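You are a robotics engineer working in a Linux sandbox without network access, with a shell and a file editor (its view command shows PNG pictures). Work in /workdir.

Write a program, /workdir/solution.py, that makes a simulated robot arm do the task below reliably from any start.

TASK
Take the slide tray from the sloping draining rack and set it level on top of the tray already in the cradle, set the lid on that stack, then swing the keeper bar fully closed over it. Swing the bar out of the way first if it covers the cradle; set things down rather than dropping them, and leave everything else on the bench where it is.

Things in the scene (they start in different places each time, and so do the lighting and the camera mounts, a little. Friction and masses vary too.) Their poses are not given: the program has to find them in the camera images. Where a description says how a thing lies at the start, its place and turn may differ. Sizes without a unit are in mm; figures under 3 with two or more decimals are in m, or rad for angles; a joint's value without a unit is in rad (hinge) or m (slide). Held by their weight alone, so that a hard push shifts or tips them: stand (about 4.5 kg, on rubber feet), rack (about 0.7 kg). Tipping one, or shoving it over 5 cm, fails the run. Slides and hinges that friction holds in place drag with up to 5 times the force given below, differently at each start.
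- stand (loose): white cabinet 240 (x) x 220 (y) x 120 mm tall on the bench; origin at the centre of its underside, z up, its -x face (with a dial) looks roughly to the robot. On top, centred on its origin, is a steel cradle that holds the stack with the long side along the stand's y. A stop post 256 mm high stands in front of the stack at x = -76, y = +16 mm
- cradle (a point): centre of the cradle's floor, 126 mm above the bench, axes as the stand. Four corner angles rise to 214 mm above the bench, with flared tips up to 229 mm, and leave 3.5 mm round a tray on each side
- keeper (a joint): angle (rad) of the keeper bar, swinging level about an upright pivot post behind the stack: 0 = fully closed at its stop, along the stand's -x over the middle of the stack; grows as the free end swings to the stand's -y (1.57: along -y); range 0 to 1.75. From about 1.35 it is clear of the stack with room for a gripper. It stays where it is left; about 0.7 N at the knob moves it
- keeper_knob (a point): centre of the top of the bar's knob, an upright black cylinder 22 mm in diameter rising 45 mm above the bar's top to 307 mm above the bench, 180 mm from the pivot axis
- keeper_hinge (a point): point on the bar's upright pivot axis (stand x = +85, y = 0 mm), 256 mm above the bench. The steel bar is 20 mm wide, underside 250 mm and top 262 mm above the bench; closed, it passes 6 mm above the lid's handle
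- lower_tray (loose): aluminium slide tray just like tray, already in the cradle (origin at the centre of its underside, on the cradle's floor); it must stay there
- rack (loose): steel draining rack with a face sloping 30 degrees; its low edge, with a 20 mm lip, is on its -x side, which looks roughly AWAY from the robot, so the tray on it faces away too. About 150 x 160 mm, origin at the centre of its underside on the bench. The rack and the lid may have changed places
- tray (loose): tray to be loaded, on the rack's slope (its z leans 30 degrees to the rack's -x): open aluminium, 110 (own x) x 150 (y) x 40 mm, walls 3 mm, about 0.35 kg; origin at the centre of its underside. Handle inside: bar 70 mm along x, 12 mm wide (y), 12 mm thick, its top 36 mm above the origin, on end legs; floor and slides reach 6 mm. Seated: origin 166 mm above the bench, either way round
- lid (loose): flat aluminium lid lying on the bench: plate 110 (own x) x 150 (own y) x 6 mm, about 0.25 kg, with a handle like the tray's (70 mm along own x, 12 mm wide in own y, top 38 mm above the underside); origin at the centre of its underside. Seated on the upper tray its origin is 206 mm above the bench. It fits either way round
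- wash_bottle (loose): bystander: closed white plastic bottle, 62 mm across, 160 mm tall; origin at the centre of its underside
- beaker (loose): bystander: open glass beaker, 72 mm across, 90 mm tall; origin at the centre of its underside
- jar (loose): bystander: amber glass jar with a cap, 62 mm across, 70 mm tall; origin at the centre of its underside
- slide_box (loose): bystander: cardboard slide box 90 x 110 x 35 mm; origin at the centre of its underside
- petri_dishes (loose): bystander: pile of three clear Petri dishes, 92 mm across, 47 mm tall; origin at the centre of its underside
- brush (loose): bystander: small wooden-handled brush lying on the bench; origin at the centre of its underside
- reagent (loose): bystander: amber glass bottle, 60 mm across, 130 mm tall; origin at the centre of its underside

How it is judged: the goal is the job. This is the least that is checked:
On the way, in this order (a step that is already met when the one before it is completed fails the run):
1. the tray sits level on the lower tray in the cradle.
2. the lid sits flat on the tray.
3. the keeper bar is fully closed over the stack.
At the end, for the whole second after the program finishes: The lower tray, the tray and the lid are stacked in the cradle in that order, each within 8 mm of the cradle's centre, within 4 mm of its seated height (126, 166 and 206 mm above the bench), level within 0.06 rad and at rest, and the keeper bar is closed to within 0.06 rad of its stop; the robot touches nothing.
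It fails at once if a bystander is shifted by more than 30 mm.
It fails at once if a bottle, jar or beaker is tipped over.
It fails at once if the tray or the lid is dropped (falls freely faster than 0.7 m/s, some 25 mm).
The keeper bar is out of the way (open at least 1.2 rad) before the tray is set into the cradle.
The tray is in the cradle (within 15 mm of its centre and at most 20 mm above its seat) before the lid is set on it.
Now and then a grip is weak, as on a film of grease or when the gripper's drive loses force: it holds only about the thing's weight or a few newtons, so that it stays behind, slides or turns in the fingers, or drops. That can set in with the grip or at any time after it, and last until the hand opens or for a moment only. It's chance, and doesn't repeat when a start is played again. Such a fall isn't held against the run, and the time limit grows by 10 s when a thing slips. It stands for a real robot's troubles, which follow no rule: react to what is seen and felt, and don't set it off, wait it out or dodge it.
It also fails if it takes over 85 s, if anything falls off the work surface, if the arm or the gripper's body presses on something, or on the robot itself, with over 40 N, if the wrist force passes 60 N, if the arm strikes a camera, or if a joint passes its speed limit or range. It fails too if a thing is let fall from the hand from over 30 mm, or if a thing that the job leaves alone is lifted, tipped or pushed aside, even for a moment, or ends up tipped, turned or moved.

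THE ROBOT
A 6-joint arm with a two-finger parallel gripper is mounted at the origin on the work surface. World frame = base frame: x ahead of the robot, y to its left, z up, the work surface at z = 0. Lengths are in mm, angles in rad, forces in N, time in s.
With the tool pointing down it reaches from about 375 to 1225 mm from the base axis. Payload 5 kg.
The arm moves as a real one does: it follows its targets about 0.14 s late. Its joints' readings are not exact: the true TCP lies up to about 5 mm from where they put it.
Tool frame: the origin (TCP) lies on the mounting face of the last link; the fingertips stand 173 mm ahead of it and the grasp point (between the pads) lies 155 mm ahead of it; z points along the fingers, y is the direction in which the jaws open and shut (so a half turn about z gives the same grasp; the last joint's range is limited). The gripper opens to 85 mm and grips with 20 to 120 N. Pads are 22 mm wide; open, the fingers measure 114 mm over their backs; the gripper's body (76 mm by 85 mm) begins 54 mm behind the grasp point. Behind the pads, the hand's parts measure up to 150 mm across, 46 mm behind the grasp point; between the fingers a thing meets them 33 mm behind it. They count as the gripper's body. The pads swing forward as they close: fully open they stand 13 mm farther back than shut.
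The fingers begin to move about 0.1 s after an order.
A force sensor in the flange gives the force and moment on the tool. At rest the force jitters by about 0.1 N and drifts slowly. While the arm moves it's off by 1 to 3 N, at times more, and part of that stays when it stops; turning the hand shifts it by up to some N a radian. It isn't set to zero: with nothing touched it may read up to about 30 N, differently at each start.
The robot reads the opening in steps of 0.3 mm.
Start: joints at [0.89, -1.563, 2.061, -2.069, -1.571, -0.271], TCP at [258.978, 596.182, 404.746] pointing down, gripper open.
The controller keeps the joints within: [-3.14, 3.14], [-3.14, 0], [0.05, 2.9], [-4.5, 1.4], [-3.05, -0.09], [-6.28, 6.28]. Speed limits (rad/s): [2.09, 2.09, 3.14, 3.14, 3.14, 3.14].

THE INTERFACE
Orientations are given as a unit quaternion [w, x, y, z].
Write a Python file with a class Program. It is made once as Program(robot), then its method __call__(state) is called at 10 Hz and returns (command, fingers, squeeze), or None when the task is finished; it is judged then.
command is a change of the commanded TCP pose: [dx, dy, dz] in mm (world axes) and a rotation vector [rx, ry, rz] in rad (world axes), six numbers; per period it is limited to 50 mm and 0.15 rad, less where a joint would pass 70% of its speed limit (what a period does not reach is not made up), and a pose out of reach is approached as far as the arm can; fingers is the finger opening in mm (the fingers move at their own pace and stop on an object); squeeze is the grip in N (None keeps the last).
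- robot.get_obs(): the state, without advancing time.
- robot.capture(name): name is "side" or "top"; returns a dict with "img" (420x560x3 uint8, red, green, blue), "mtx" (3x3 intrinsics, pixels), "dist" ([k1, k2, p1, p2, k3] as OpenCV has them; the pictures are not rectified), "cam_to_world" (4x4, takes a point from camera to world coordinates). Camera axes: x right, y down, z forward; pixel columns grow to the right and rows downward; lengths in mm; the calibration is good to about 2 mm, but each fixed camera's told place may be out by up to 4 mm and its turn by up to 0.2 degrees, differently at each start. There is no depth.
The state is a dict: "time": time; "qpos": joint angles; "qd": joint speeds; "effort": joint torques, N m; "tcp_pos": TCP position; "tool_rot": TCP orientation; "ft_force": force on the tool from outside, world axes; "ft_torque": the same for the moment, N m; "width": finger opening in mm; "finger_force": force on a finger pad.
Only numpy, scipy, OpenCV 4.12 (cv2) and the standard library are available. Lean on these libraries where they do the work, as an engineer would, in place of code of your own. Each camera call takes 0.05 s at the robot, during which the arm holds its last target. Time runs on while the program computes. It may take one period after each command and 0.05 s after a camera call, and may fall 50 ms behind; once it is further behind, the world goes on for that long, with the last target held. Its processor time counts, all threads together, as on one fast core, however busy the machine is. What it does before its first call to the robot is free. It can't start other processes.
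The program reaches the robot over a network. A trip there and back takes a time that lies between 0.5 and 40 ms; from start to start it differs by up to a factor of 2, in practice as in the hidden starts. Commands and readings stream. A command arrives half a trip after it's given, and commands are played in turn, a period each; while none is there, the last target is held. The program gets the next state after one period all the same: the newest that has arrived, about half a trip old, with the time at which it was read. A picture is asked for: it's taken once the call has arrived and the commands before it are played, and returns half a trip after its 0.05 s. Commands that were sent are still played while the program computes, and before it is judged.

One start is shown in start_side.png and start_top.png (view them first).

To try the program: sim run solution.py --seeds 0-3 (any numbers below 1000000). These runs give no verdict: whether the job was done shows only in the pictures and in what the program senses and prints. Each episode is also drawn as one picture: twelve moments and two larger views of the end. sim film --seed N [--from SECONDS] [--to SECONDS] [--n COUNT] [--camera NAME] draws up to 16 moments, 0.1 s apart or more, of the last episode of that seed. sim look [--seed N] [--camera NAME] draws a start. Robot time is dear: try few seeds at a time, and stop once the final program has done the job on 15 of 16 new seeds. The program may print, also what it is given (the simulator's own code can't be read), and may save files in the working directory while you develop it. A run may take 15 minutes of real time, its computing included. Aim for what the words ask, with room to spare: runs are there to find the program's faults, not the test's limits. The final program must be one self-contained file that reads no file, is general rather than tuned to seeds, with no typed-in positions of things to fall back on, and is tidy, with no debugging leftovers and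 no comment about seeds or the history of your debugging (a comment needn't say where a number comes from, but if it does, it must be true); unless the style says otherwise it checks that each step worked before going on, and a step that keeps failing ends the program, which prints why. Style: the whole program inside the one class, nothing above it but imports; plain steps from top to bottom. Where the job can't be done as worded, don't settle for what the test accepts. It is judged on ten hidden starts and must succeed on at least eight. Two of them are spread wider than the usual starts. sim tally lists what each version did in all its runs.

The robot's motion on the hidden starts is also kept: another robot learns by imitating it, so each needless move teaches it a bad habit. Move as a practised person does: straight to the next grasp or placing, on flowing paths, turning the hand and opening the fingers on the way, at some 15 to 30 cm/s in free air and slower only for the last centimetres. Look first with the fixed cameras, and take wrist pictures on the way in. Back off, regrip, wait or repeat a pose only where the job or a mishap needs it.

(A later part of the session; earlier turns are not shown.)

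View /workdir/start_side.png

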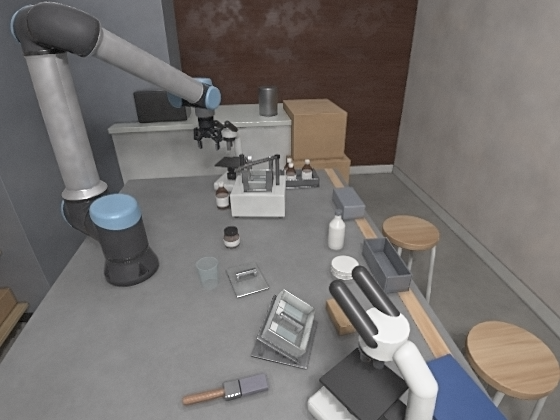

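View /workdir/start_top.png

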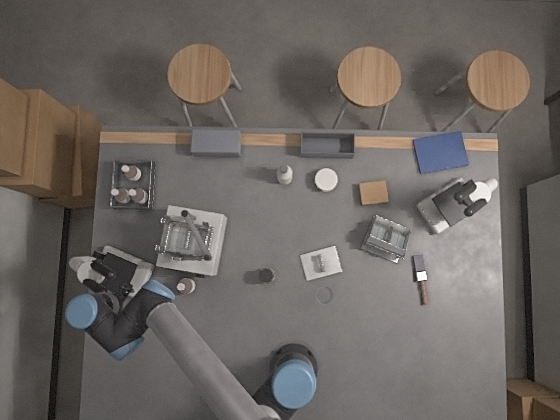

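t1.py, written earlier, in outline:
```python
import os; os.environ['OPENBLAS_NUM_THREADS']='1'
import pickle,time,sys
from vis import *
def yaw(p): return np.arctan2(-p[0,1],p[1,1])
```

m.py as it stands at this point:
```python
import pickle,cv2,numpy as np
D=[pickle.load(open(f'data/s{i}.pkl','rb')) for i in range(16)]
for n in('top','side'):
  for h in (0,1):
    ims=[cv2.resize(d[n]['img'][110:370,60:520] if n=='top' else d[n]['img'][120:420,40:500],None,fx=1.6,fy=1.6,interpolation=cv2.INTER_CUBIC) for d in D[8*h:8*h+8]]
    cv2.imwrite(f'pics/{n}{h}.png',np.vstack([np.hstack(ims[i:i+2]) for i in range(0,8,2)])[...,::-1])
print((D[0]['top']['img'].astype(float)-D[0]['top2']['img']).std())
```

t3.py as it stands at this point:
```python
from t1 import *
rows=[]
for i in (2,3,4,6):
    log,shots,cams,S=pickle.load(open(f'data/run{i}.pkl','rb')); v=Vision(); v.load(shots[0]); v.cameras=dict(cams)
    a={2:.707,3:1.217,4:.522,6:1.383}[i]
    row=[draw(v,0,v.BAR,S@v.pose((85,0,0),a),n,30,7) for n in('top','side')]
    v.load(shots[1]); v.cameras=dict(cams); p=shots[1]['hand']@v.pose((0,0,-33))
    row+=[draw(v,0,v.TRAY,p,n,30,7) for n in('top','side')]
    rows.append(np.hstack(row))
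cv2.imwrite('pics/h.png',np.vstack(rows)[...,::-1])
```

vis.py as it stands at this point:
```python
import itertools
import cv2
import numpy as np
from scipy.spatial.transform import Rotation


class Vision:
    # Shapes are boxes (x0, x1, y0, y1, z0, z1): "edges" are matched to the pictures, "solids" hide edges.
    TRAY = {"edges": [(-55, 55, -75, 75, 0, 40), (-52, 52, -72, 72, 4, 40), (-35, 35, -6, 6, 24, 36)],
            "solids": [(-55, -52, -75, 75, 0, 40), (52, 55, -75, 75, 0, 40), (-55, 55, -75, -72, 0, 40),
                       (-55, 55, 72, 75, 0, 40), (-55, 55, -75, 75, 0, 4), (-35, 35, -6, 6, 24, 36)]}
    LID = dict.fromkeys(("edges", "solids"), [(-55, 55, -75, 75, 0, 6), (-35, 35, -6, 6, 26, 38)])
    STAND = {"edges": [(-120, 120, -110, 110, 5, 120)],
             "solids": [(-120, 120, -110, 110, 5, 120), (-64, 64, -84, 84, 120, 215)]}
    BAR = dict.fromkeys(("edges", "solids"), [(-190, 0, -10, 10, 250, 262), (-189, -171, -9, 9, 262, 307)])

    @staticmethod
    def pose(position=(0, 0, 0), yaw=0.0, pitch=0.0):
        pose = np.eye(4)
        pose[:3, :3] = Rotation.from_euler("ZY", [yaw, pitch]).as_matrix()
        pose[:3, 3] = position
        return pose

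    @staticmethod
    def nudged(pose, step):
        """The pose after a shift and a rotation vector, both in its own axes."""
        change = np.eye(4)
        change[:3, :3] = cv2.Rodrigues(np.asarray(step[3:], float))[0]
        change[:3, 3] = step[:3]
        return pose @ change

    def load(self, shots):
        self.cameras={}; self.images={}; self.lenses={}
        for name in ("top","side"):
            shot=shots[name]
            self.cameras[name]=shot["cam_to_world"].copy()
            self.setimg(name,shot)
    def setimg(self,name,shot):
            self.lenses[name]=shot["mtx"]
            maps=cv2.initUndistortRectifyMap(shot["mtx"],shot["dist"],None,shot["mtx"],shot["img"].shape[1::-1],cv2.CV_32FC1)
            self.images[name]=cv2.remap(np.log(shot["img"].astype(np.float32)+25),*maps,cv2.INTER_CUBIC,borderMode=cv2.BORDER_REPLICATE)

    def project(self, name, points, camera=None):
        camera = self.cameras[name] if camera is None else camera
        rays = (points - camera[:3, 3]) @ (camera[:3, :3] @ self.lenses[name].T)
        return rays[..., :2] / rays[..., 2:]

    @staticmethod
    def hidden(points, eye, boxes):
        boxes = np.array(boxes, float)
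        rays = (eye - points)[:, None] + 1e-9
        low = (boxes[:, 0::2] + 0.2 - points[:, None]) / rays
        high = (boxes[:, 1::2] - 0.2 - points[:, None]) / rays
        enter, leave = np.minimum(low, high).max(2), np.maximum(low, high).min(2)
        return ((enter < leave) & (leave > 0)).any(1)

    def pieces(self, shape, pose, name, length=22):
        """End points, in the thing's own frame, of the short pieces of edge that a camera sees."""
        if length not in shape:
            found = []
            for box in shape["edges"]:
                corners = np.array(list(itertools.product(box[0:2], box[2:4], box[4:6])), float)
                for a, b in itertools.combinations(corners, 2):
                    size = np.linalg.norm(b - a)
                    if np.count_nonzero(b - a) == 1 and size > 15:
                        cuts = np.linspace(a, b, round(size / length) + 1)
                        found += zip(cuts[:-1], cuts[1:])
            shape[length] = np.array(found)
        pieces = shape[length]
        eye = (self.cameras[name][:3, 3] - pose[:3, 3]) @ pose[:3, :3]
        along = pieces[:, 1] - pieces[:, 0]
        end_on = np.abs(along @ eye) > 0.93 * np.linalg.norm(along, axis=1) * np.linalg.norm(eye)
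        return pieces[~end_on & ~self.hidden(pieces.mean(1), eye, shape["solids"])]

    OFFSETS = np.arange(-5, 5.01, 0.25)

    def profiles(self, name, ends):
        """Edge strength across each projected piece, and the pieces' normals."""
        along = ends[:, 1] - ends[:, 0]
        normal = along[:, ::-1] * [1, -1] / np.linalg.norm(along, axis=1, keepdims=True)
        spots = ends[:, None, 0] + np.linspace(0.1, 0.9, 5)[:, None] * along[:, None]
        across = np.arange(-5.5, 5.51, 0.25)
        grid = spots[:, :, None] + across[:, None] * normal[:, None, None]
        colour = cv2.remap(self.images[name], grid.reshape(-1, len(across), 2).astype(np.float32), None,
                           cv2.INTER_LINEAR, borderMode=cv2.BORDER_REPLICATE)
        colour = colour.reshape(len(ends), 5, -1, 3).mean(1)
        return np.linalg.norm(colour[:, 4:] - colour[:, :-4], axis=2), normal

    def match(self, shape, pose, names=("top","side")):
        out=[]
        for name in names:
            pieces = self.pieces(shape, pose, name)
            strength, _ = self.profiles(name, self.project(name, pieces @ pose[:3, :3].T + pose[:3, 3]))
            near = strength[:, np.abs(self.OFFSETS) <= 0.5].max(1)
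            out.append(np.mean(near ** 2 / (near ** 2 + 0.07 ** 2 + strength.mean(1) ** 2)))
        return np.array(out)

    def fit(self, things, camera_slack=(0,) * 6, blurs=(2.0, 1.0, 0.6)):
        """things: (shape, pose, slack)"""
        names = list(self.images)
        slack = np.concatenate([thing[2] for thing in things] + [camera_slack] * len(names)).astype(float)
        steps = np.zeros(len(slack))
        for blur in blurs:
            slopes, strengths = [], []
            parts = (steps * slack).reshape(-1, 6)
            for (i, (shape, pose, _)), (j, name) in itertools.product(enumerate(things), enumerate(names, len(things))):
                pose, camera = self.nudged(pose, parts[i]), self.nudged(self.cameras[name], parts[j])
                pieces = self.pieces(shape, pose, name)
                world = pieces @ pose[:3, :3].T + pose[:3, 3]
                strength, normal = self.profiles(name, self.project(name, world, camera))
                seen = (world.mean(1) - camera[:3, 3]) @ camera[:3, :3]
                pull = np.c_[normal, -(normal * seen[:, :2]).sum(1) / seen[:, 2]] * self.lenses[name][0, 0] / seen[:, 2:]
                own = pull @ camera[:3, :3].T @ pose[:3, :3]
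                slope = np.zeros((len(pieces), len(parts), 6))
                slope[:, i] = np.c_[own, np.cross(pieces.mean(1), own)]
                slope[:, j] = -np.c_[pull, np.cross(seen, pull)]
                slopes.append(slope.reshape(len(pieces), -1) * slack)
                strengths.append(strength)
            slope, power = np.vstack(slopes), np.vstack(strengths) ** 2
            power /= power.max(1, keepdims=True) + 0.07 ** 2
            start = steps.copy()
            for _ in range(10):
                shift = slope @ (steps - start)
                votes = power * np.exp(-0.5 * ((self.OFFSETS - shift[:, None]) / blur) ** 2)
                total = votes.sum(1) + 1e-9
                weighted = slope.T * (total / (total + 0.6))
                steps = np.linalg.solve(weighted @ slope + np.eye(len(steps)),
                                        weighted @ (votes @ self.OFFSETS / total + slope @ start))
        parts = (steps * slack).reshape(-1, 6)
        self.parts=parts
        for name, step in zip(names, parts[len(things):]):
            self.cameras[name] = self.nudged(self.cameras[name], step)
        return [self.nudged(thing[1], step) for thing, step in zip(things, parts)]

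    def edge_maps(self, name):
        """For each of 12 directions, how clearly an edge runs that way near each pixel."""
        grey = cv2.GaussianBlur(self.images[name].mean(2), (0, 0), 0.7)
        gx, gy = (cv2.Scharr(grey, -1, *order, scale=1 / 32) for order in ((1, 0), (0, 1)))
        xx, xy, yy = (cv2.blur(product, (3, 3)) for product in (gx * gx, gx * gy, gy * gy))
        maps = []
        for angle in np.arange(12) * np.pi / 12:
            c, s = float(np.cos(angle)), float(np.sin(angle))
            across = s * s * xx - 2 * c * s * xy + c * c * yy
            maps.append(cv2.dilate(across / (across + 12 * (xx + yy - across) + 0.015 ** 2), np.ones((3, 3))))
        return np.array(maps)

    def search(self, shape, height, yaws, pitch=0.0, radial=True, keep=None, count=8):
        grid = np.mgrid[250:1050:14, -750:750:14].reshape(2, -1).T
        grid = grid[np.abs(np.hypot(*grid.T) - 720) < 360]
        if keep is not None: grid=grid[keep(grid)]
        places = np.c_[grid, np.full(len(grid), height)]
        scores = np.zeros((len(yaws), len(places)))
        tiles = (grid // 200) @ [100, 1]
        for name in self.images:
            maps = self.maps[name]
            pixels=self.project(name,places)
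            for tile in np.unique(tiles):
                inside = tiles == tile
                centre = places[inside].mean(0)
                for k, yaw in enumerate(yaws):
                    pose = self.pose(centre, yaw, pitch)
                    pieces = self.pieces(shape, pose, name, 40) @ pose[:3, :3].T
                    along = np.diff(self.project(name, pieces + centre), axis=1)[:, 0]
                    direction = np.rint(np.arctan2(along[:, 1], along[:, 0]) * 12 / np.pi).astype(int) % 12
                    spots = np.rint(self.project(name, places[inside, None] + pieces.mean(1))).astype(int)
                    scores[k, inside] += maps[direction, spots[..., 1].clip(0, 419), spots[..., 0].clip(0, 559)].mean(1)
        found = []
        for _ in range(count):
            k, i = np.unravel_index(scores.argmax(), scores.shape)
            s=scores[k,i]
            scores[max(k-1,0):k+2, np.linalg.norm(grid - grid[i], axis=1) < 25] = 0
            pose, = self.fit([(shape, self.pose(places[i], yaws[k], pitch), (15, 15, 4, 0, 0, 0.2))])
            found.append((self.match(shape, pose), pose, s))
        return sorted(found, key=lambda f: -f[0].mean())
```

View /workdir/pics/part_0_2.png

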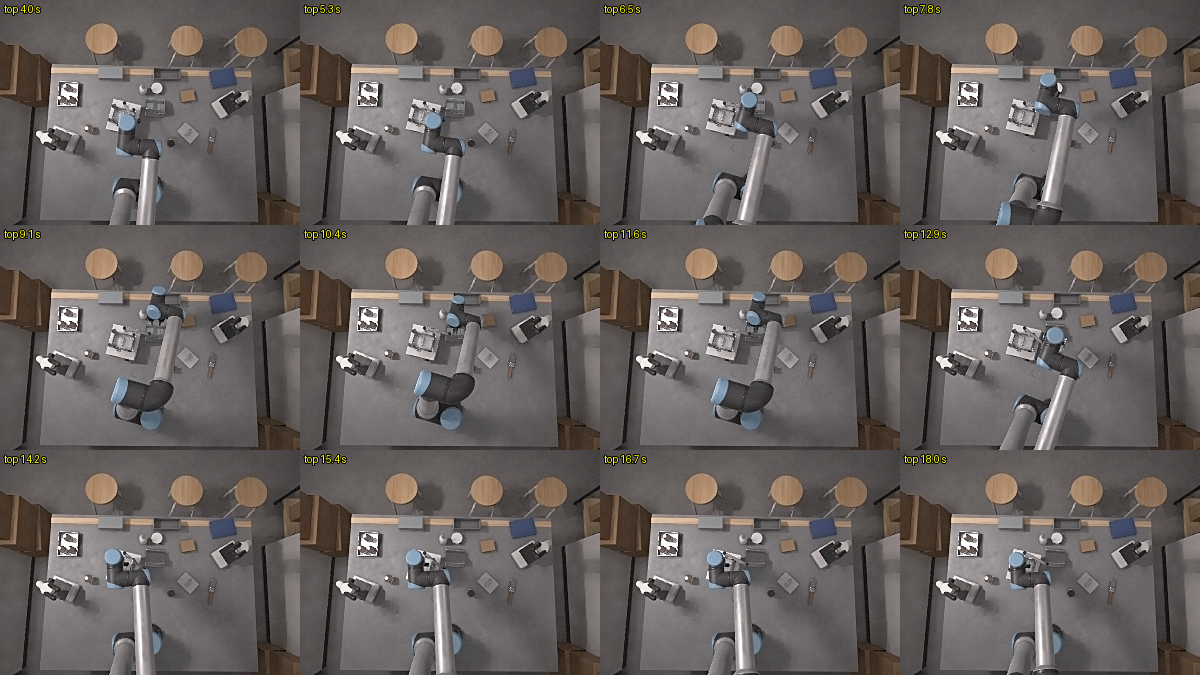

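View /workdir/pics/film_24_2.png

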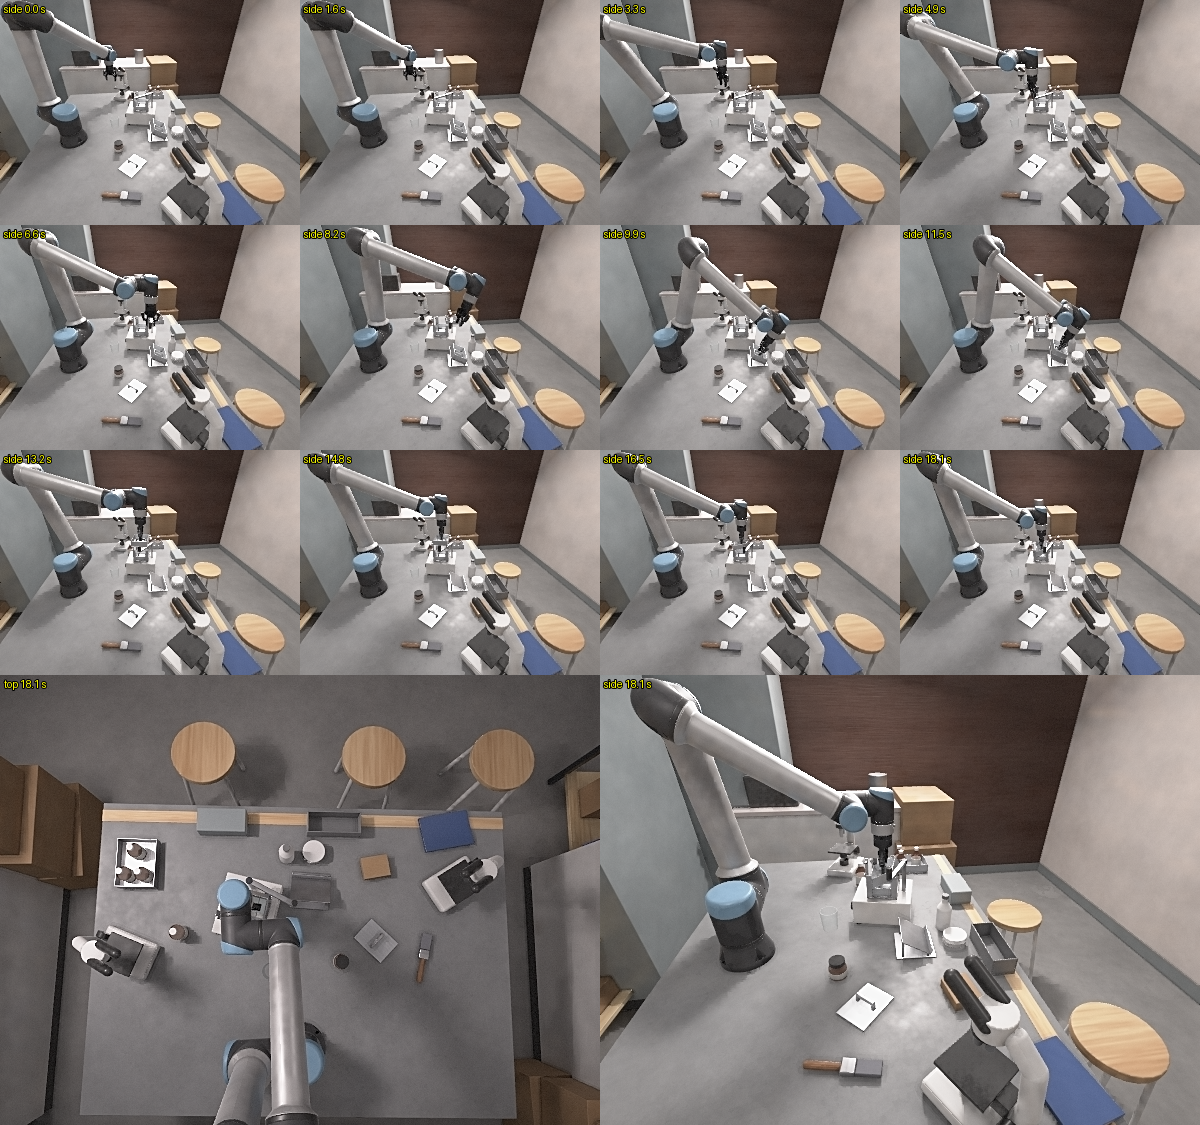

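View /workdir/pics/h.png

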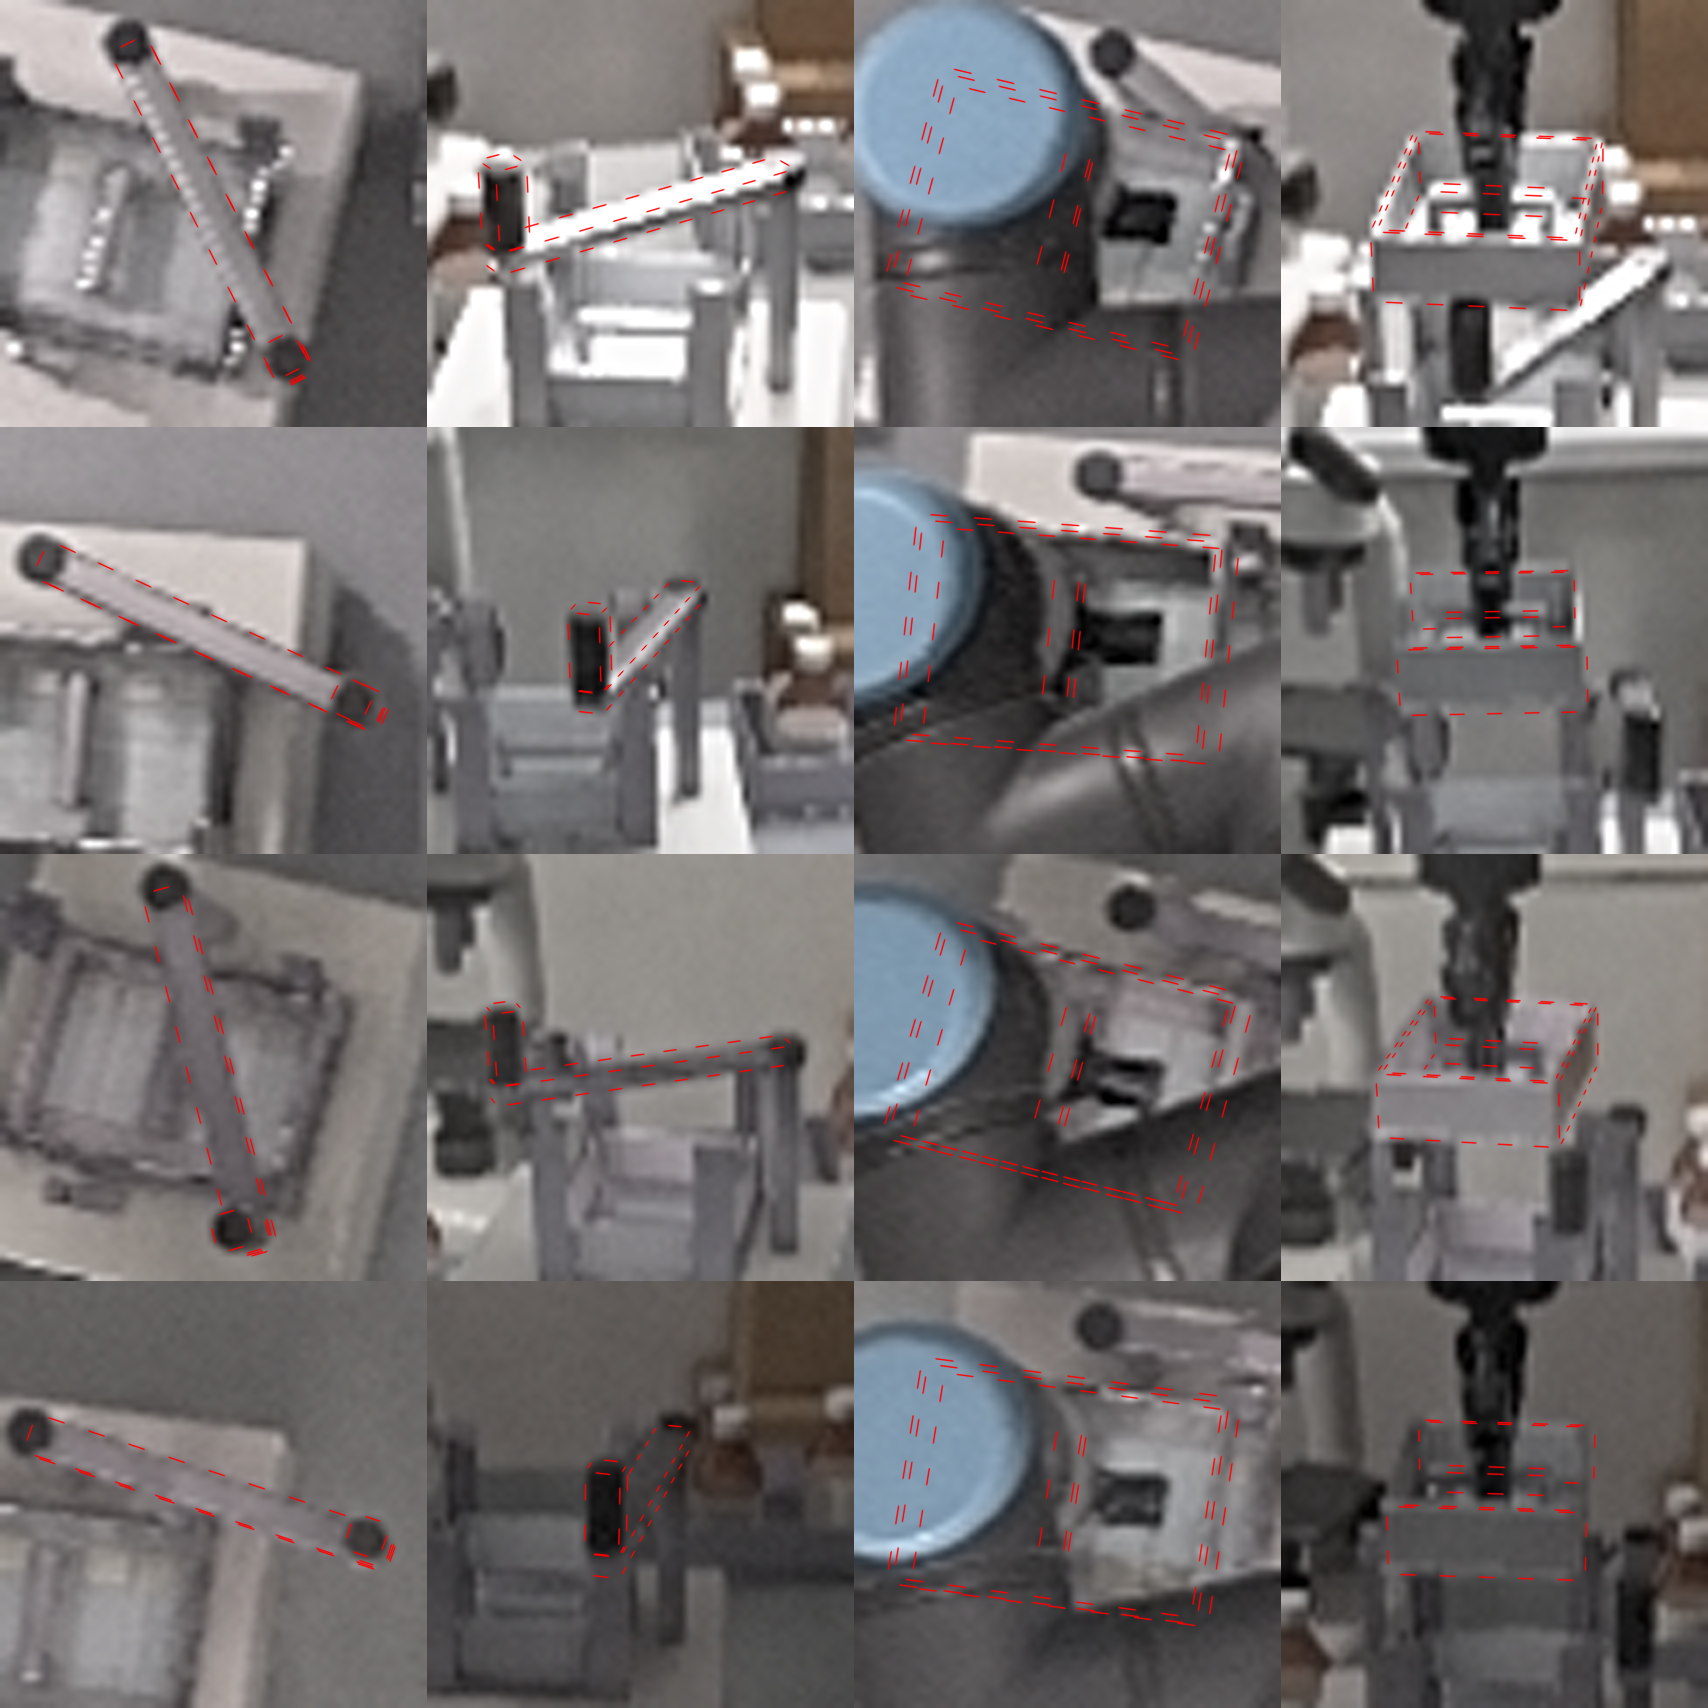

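```bash
cd /workdir; cat > t4.py <<'E'
from t1 import *
log,shots,cams,S=pickle.load(open('data/run6.pkl','rb'))
L=[l for l in log if l['tag']=='insert'][:24]
for l in L[6:]:
    F=(l['ft_force']-L[0]['ft_force'])@S[:3,:3]; M=(l['ft_torque']-L[0]['ft_torque'])@S[:3,:3]*1e3
    M2=M+np.cross([0,0,188],F); print(F,M,M2,np.array([-M2[1],M2[0]])/F[2])
P=[]
for i in range(16):
    d=pickle.load(open(f'data/s{i}.pkl','rb')); v=Vision(); v.load(d)
    v.maps={n:v.edge_maps(n) for n in v.images}
    s=v.search(v.STAND,0,np.arange(-.7,.71,.1))[0][1]
    far=lambda g:np.linalg.norm(g-s[:2,3],axis=1)>170
    t=v.search(v.TRAY,50,np.pi+np.arange(-1.4,1.1,.17),-np.pi/6,keep=far)[0][1]
    l=v.search(v.LID,0,np.arange(0,np.pi,.175),keep=lambda g:far(g)&(np.linalg.norm(g-t[:2,3],axis=1)>110))[0][1]
    s[2,3]=l[2,3]=0; t=v.pose((*t[:2,3],51),yaw(t),-np.pi/6); P.append((s,t,l))
pickle.dump(P,open('data/P.pkl','wb'))
rows=[]
for nm,extra in (('none',[]),('plate',[(-60,66,-80,80,-4,0)])):
  sh={k:Vision.TRAY[k]+extra for k in('edges','solids')}; Z=[]
  for i,(s,t,l) in enumerate(P):
    d=pickle.load(open(f'data/s{i}.pkl','rb')); v=Vision(); v.load(d)
    _,t2,_=v.fit([(v.STAND,s,(15,15,0,0,0,.2)),(sh,t,(15,15,15,0,0,.2)),(v.LID,l,(15,15,0,0,0,.2))],(2.5,2.5,2.5,.0025,.0025,.0025))
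    Z.append(t2[2,3])
    if extra and i in(0,3,7,9,12,14): rows.append(np.hstack([draw(v,d,sh,t2,n,r,S_)[:486,:486] for n,r,S_ in(('top',27,9),('side',40,6))]))
  print(nm,np.array(Z),np.std(Z))
cv2.imwrite('pics/h.png',np.vstack([np.hstack(rows[k:k+2]) for k in(0,2,4)])[...,::-1])
E
python3 t4.py
```

View /workdir/pics/h.png

```text
[0.55 0.78 0.01] [ 3.66 -6.66 12.18] [-143.4    96.09   12.18] [ -7947.21 -11860.03]
[ 0.05  0.16 -0.52] [ 14.   -10.34   6.58] [-16.04  -1.37   6.58] [-2.65 30.99]
[ 0.08  0.29 -0.43] [ 2.16 -4.6   3.63] [-51.51  10.85   3.63] [ 25.09 119.11]
[ 0.78  0.55 -0.21] [  8.24 -11.57   3.3 ] [-94.7  134.17   3.3 ] [646.33 456.17]
[ 0.64  0.42 -0.73] [ 31.59 -21.64  -7.77] [-46.8   99.1   -7.77] [135.49  63.98]
[ 1.24 -0.01  0.86] [25.55 -9.58 10.72] [ 27.55 224.23  10.72] [-261.1    32.08]
[ 2.76 -1.98 11.53] [-493.94   56.64   15.84] [-121.74  575.8    15.84] [-49.96 -10.56]
[ 4.88 -2.91 16.68] [-809.49 -433.62   69.18] [-263.23  484.15   69.18] [-29.02 -15.78]
[ 4.99 -2.67 17.26] [-718.96 -418.12   71.54] [-216.85  519.8    71.54] [-30.12 -12.57]
[ 3.15 -0.64 16.01] [-136.61   48.58   56.12] [-15.35 640.49  56.12] [-40.    -0.96]
[ 0.61  1.27 16.  ] [368.5  774.67  45.34] [130.51 890.1   45.34] [-55.64   8.16]
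[-0.68  2.01 15.84] [ 543.38 1126.87   32.65] [165.91 998.55  32.65] [-63.03  10.47]
[-0.85  1.94 15.8 ] [ 513.64 1168.03   28.59] [ 149.21 1009.1    28.59] [-63.86   9.44]
[-0.76  1.79 15.86] [ 491.05 1177.     24.82] [ 154.22 1034.26   24.82] [-65.23   9.73]
[-0.56  1.63 15.7 ] [ 469.09 1176.91   29.44] [ 161.79 1072.54   29.44] [-68.32  10.31]
[-0.74  1.36 15.67] [ 470.56 1181.53   27.53] [ 215.4  1041.57   27.53] [-66.49  13.75]
[-0.44  1.66 15.59] [ 473.29 1181.61   30.54] [ 160.3  1099.19   30.54] [-70.52  10.28]
[-0.48  1.6  15.68] [ 475.16 1180.86   36.14] [ 174.62 1089.76   36.14] [-69.51  11.14]
none [50.31 46.53 49.08 40.42 45.77 53.76 47.46 48.62 46.9  52.74 47.74 46.72 44.11 48.29 44.47 46.36] 3.1223048763715
plate [50.14 45.47 47.11 45.13 45.03 50.55 46.8  47.18 47.1  51.98 47.05 44.59 45.22 46.93 43.86 45.35] 2.2113185081226923
```

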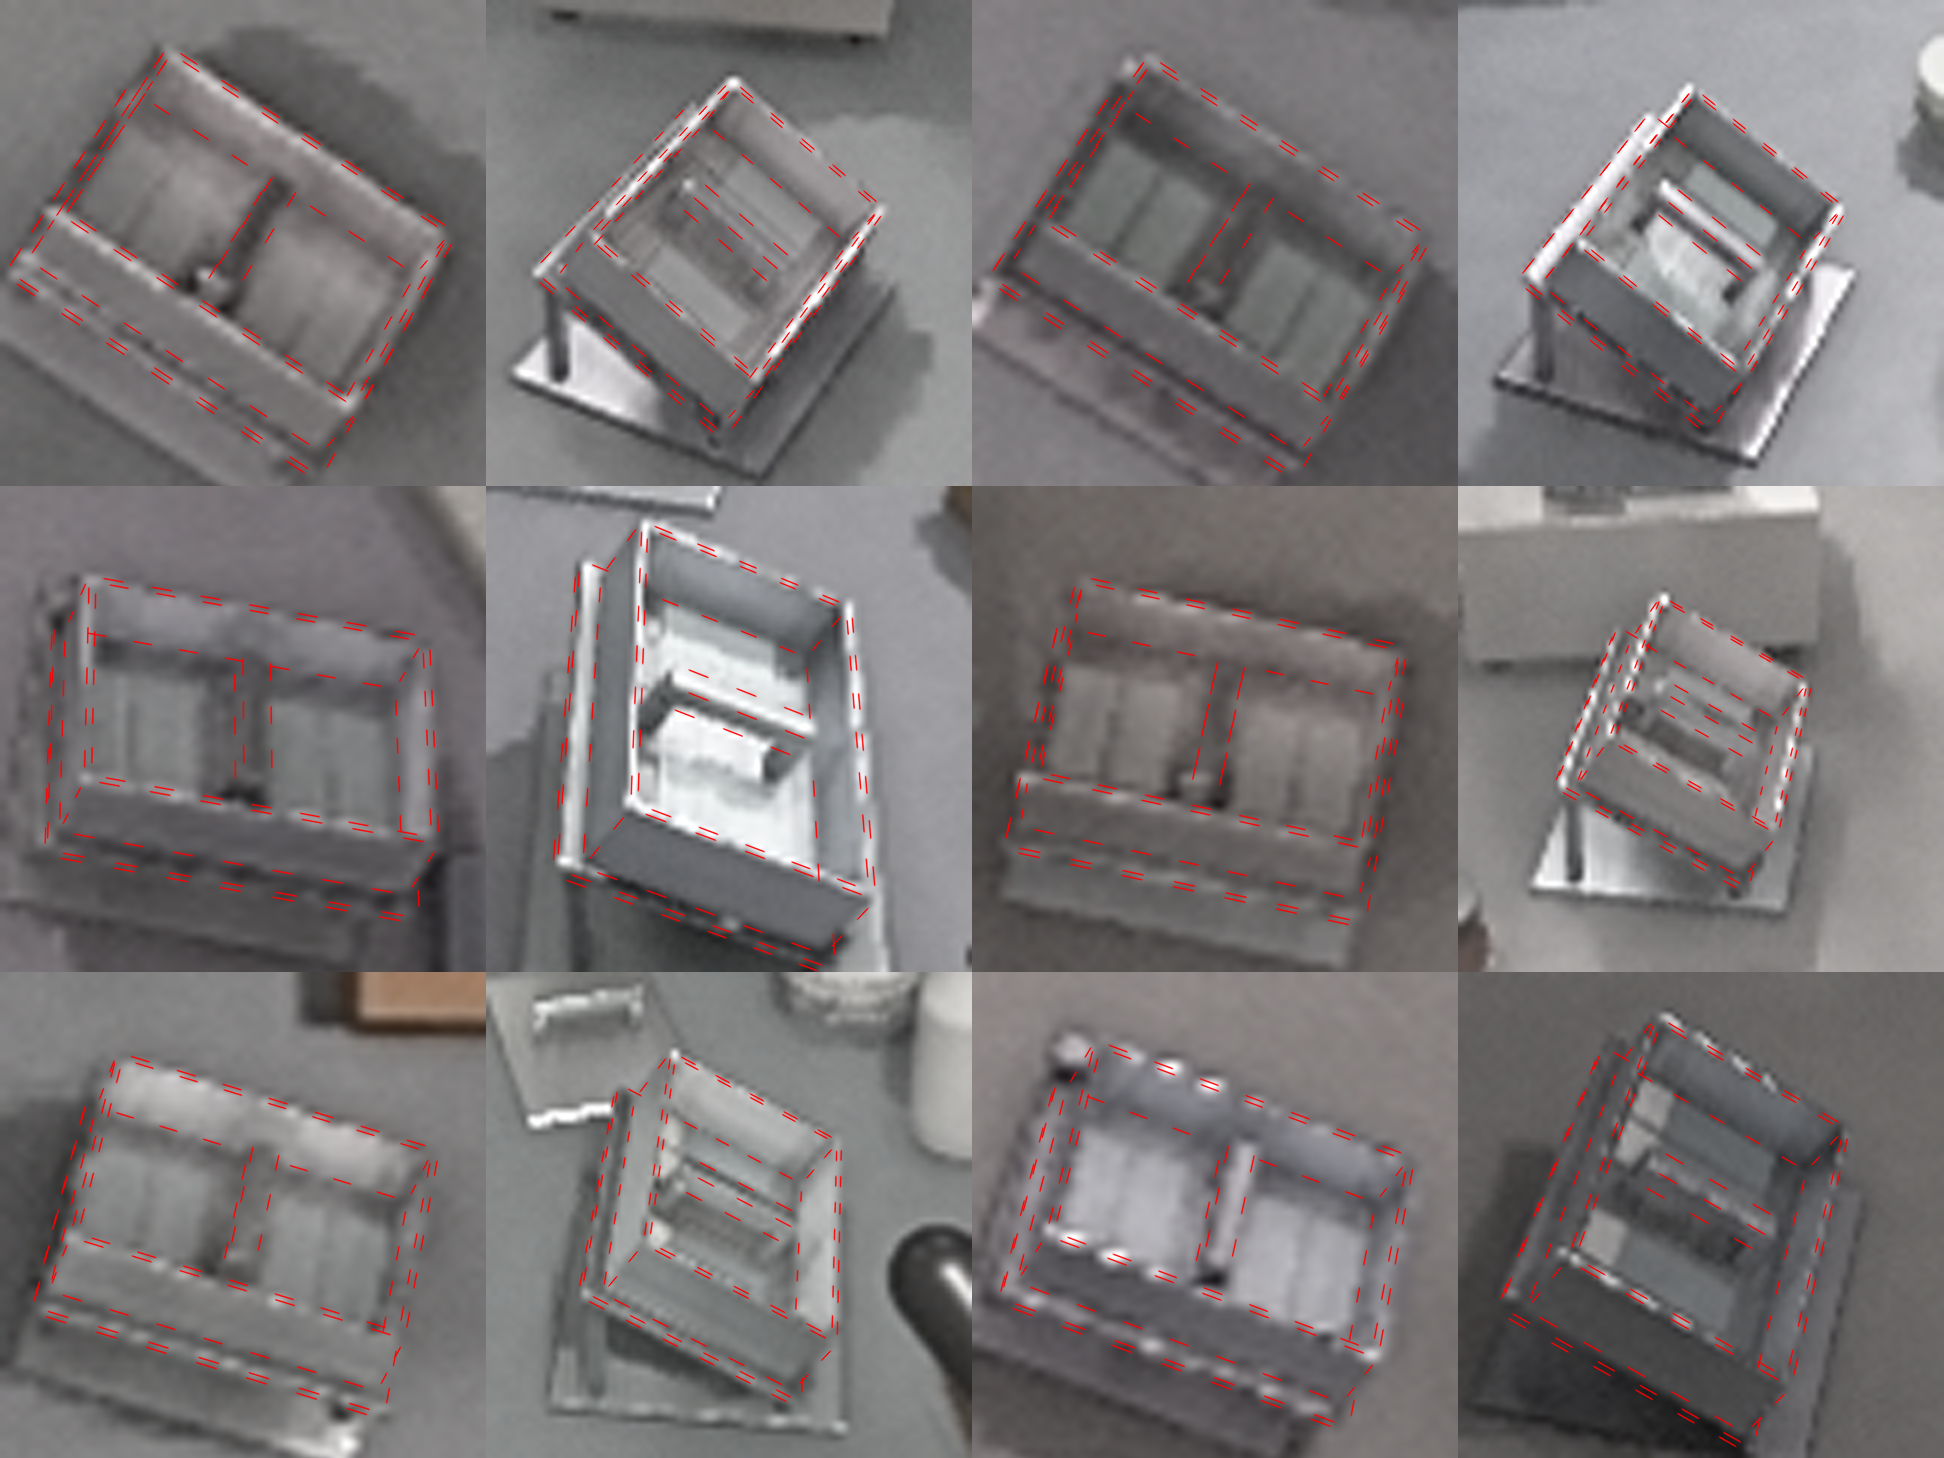

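```bash
cd /workdir; cat > t5.py <<'E'
from t1 import *
P=pickle.load(open('data/P.pkl','rb')); D=[pickle.load(open(f'data/s{i}.pkl','rb')) for i in range(16)]
src=open('vis.py').read()
def trial(nm,reps=(),extra=[],drop=None,blurs=(2,1,.6)):
  s_=src
  for a,b in reps: assert a in s_; s_=s_.replace(a,b)
  g={}; exec(s_,g); V=g['Vision']
  sh={k:V.TRAY[k]+extra for k in('edges','solids')}; Z=[]
  for d,(s,t,l) in zip(D,P):
    v=V(); v.load(d); v.pieces(sh,t,'top')
    if drop: sh[22]=sh[22][~drop(sh[22].mean(1))]
    _,t2,_=v.fit([(v.STAND,s,(15,15,0,0,0,.2)),(sh,t,(15,15,15,.1,.1,.2)),(v.LID,l,(15,15,0,0,0,.2))],(2.5,2.5,2.5,.0025,.0025,.0025),blurs)
    Z.append([t2[2,3],*Rotation.from_matrix(t2[:3,:3]).as_euler('ZYX',degrees=True)[1:]])
  print(f'{nm:22s}',np.mean(Z,0),np.std(Z,0))
pl=[(-60,66,-80,80,-4,0)]
fl=lambda m:np.abs(m[:,2]-4)<.1
lo=lambda m:m[:,2]<5
lin=[('np.log(shot["img"].astype(np.float32)+25)','shot["img"].astype(np.float32)/float(shot["img"].mean()+25)')]
trial('base'); trial('it30',[('range(10)','range(30)')]); trial('nofloor',drop=fl); trial('nolow',drop=lo)
trial('nofloor nohandle',drop=lambda m:fl(m)|(np.abs(m[:,:2]).max(1)<40))
trial('plate',extra=pl); trial('plate nofloor',extra=pl,drop=fl)
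for e in [(-60,66,-80,80,-6,0)],[(-60,68,-80,80,-6,0)],[(-60,65,-82,82,-6,0)],[(-60,65,-80,80,-8,0)]: trial(str(e),extra=e,drop=fl)
trial('lin',lin); trial('lin nofloor',lin,drop=fl); trial('lin nolow',lin,drop=lo);trial('lin plate nofloor',lin,[(-60,66,-80,80,-6,0)],fl)
trial('nolow b',drop=lo,blurs=(2,1.2,1)); trial('nolow b2',drop=lo,blurs=(1.5,1,.7,.5));trial('lin nolow b',lin,drop=lo,blurs=(2,1.2,1));
E
python3 t5.py
```

```text
base                   [ 47.72 -29.96  -0.15] [3.68 0.69 1.44]
it30                   [ 47.88 -29.96  -0.21] [3.6  0.73 1.51]
nofloor                [ 48.12 -30.24  -0.02] [3.63 0.72 1.73]
nolow                  [ 48.33 -30.24   0.34] [3.99 0.67 1.98]
nofloor nohandle       [ 48.29 -30.24  -0.04] [3.65 0.65 1.77]
plate                  [ 47.04 -29.83   0.13] [2.95 0.86 1.43]
plate nofloor          [ 47.2  -29.97  -0.1 ] [2.82 0.98 1.39]
[(-60, 66, -80, 80, -6, 0)] [ 47.05 -29.82  -0.06] [2.84 0.87 1.26]
[(-60, 68, -80, 80, -6, 0)] [ 46.69 -29.66  -0.05] [3.   0.94 1.23]
[(-60, 65, -82, 82, -6, 0)] [ 47.34 -29.95   0.13] [2.99 0.89 1.38]
[(-60, 65, -80, 80, -8, 0)] [ 47.34 -29.88   0.04] [2.83 0.86 1.24]
lin                    [ 47.55 -29.89  -0.08] [3.62 0.67 1.44]
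lin nofloor            [ 47.77 -30.1   -0.3 ] [3.43 0.57 1.3 ]
lin nolow              [ 48.19 -30.2    0.39] [3.89 0.74 1.97]
lin plate nofloor      [ 46.91 -29.73   0.04] [2.78 0.85 1.28]
nolow b                [ 47.76 -30.24   0.73] [3.53 0.66 1.94]
nolow b2               [ 48.14 -30.21  -0.1 ] [3.84 0.68 1.75]
lin nolow b            [ 47.53 -30.2    0.73] [3.49 0.7  1.89]
```

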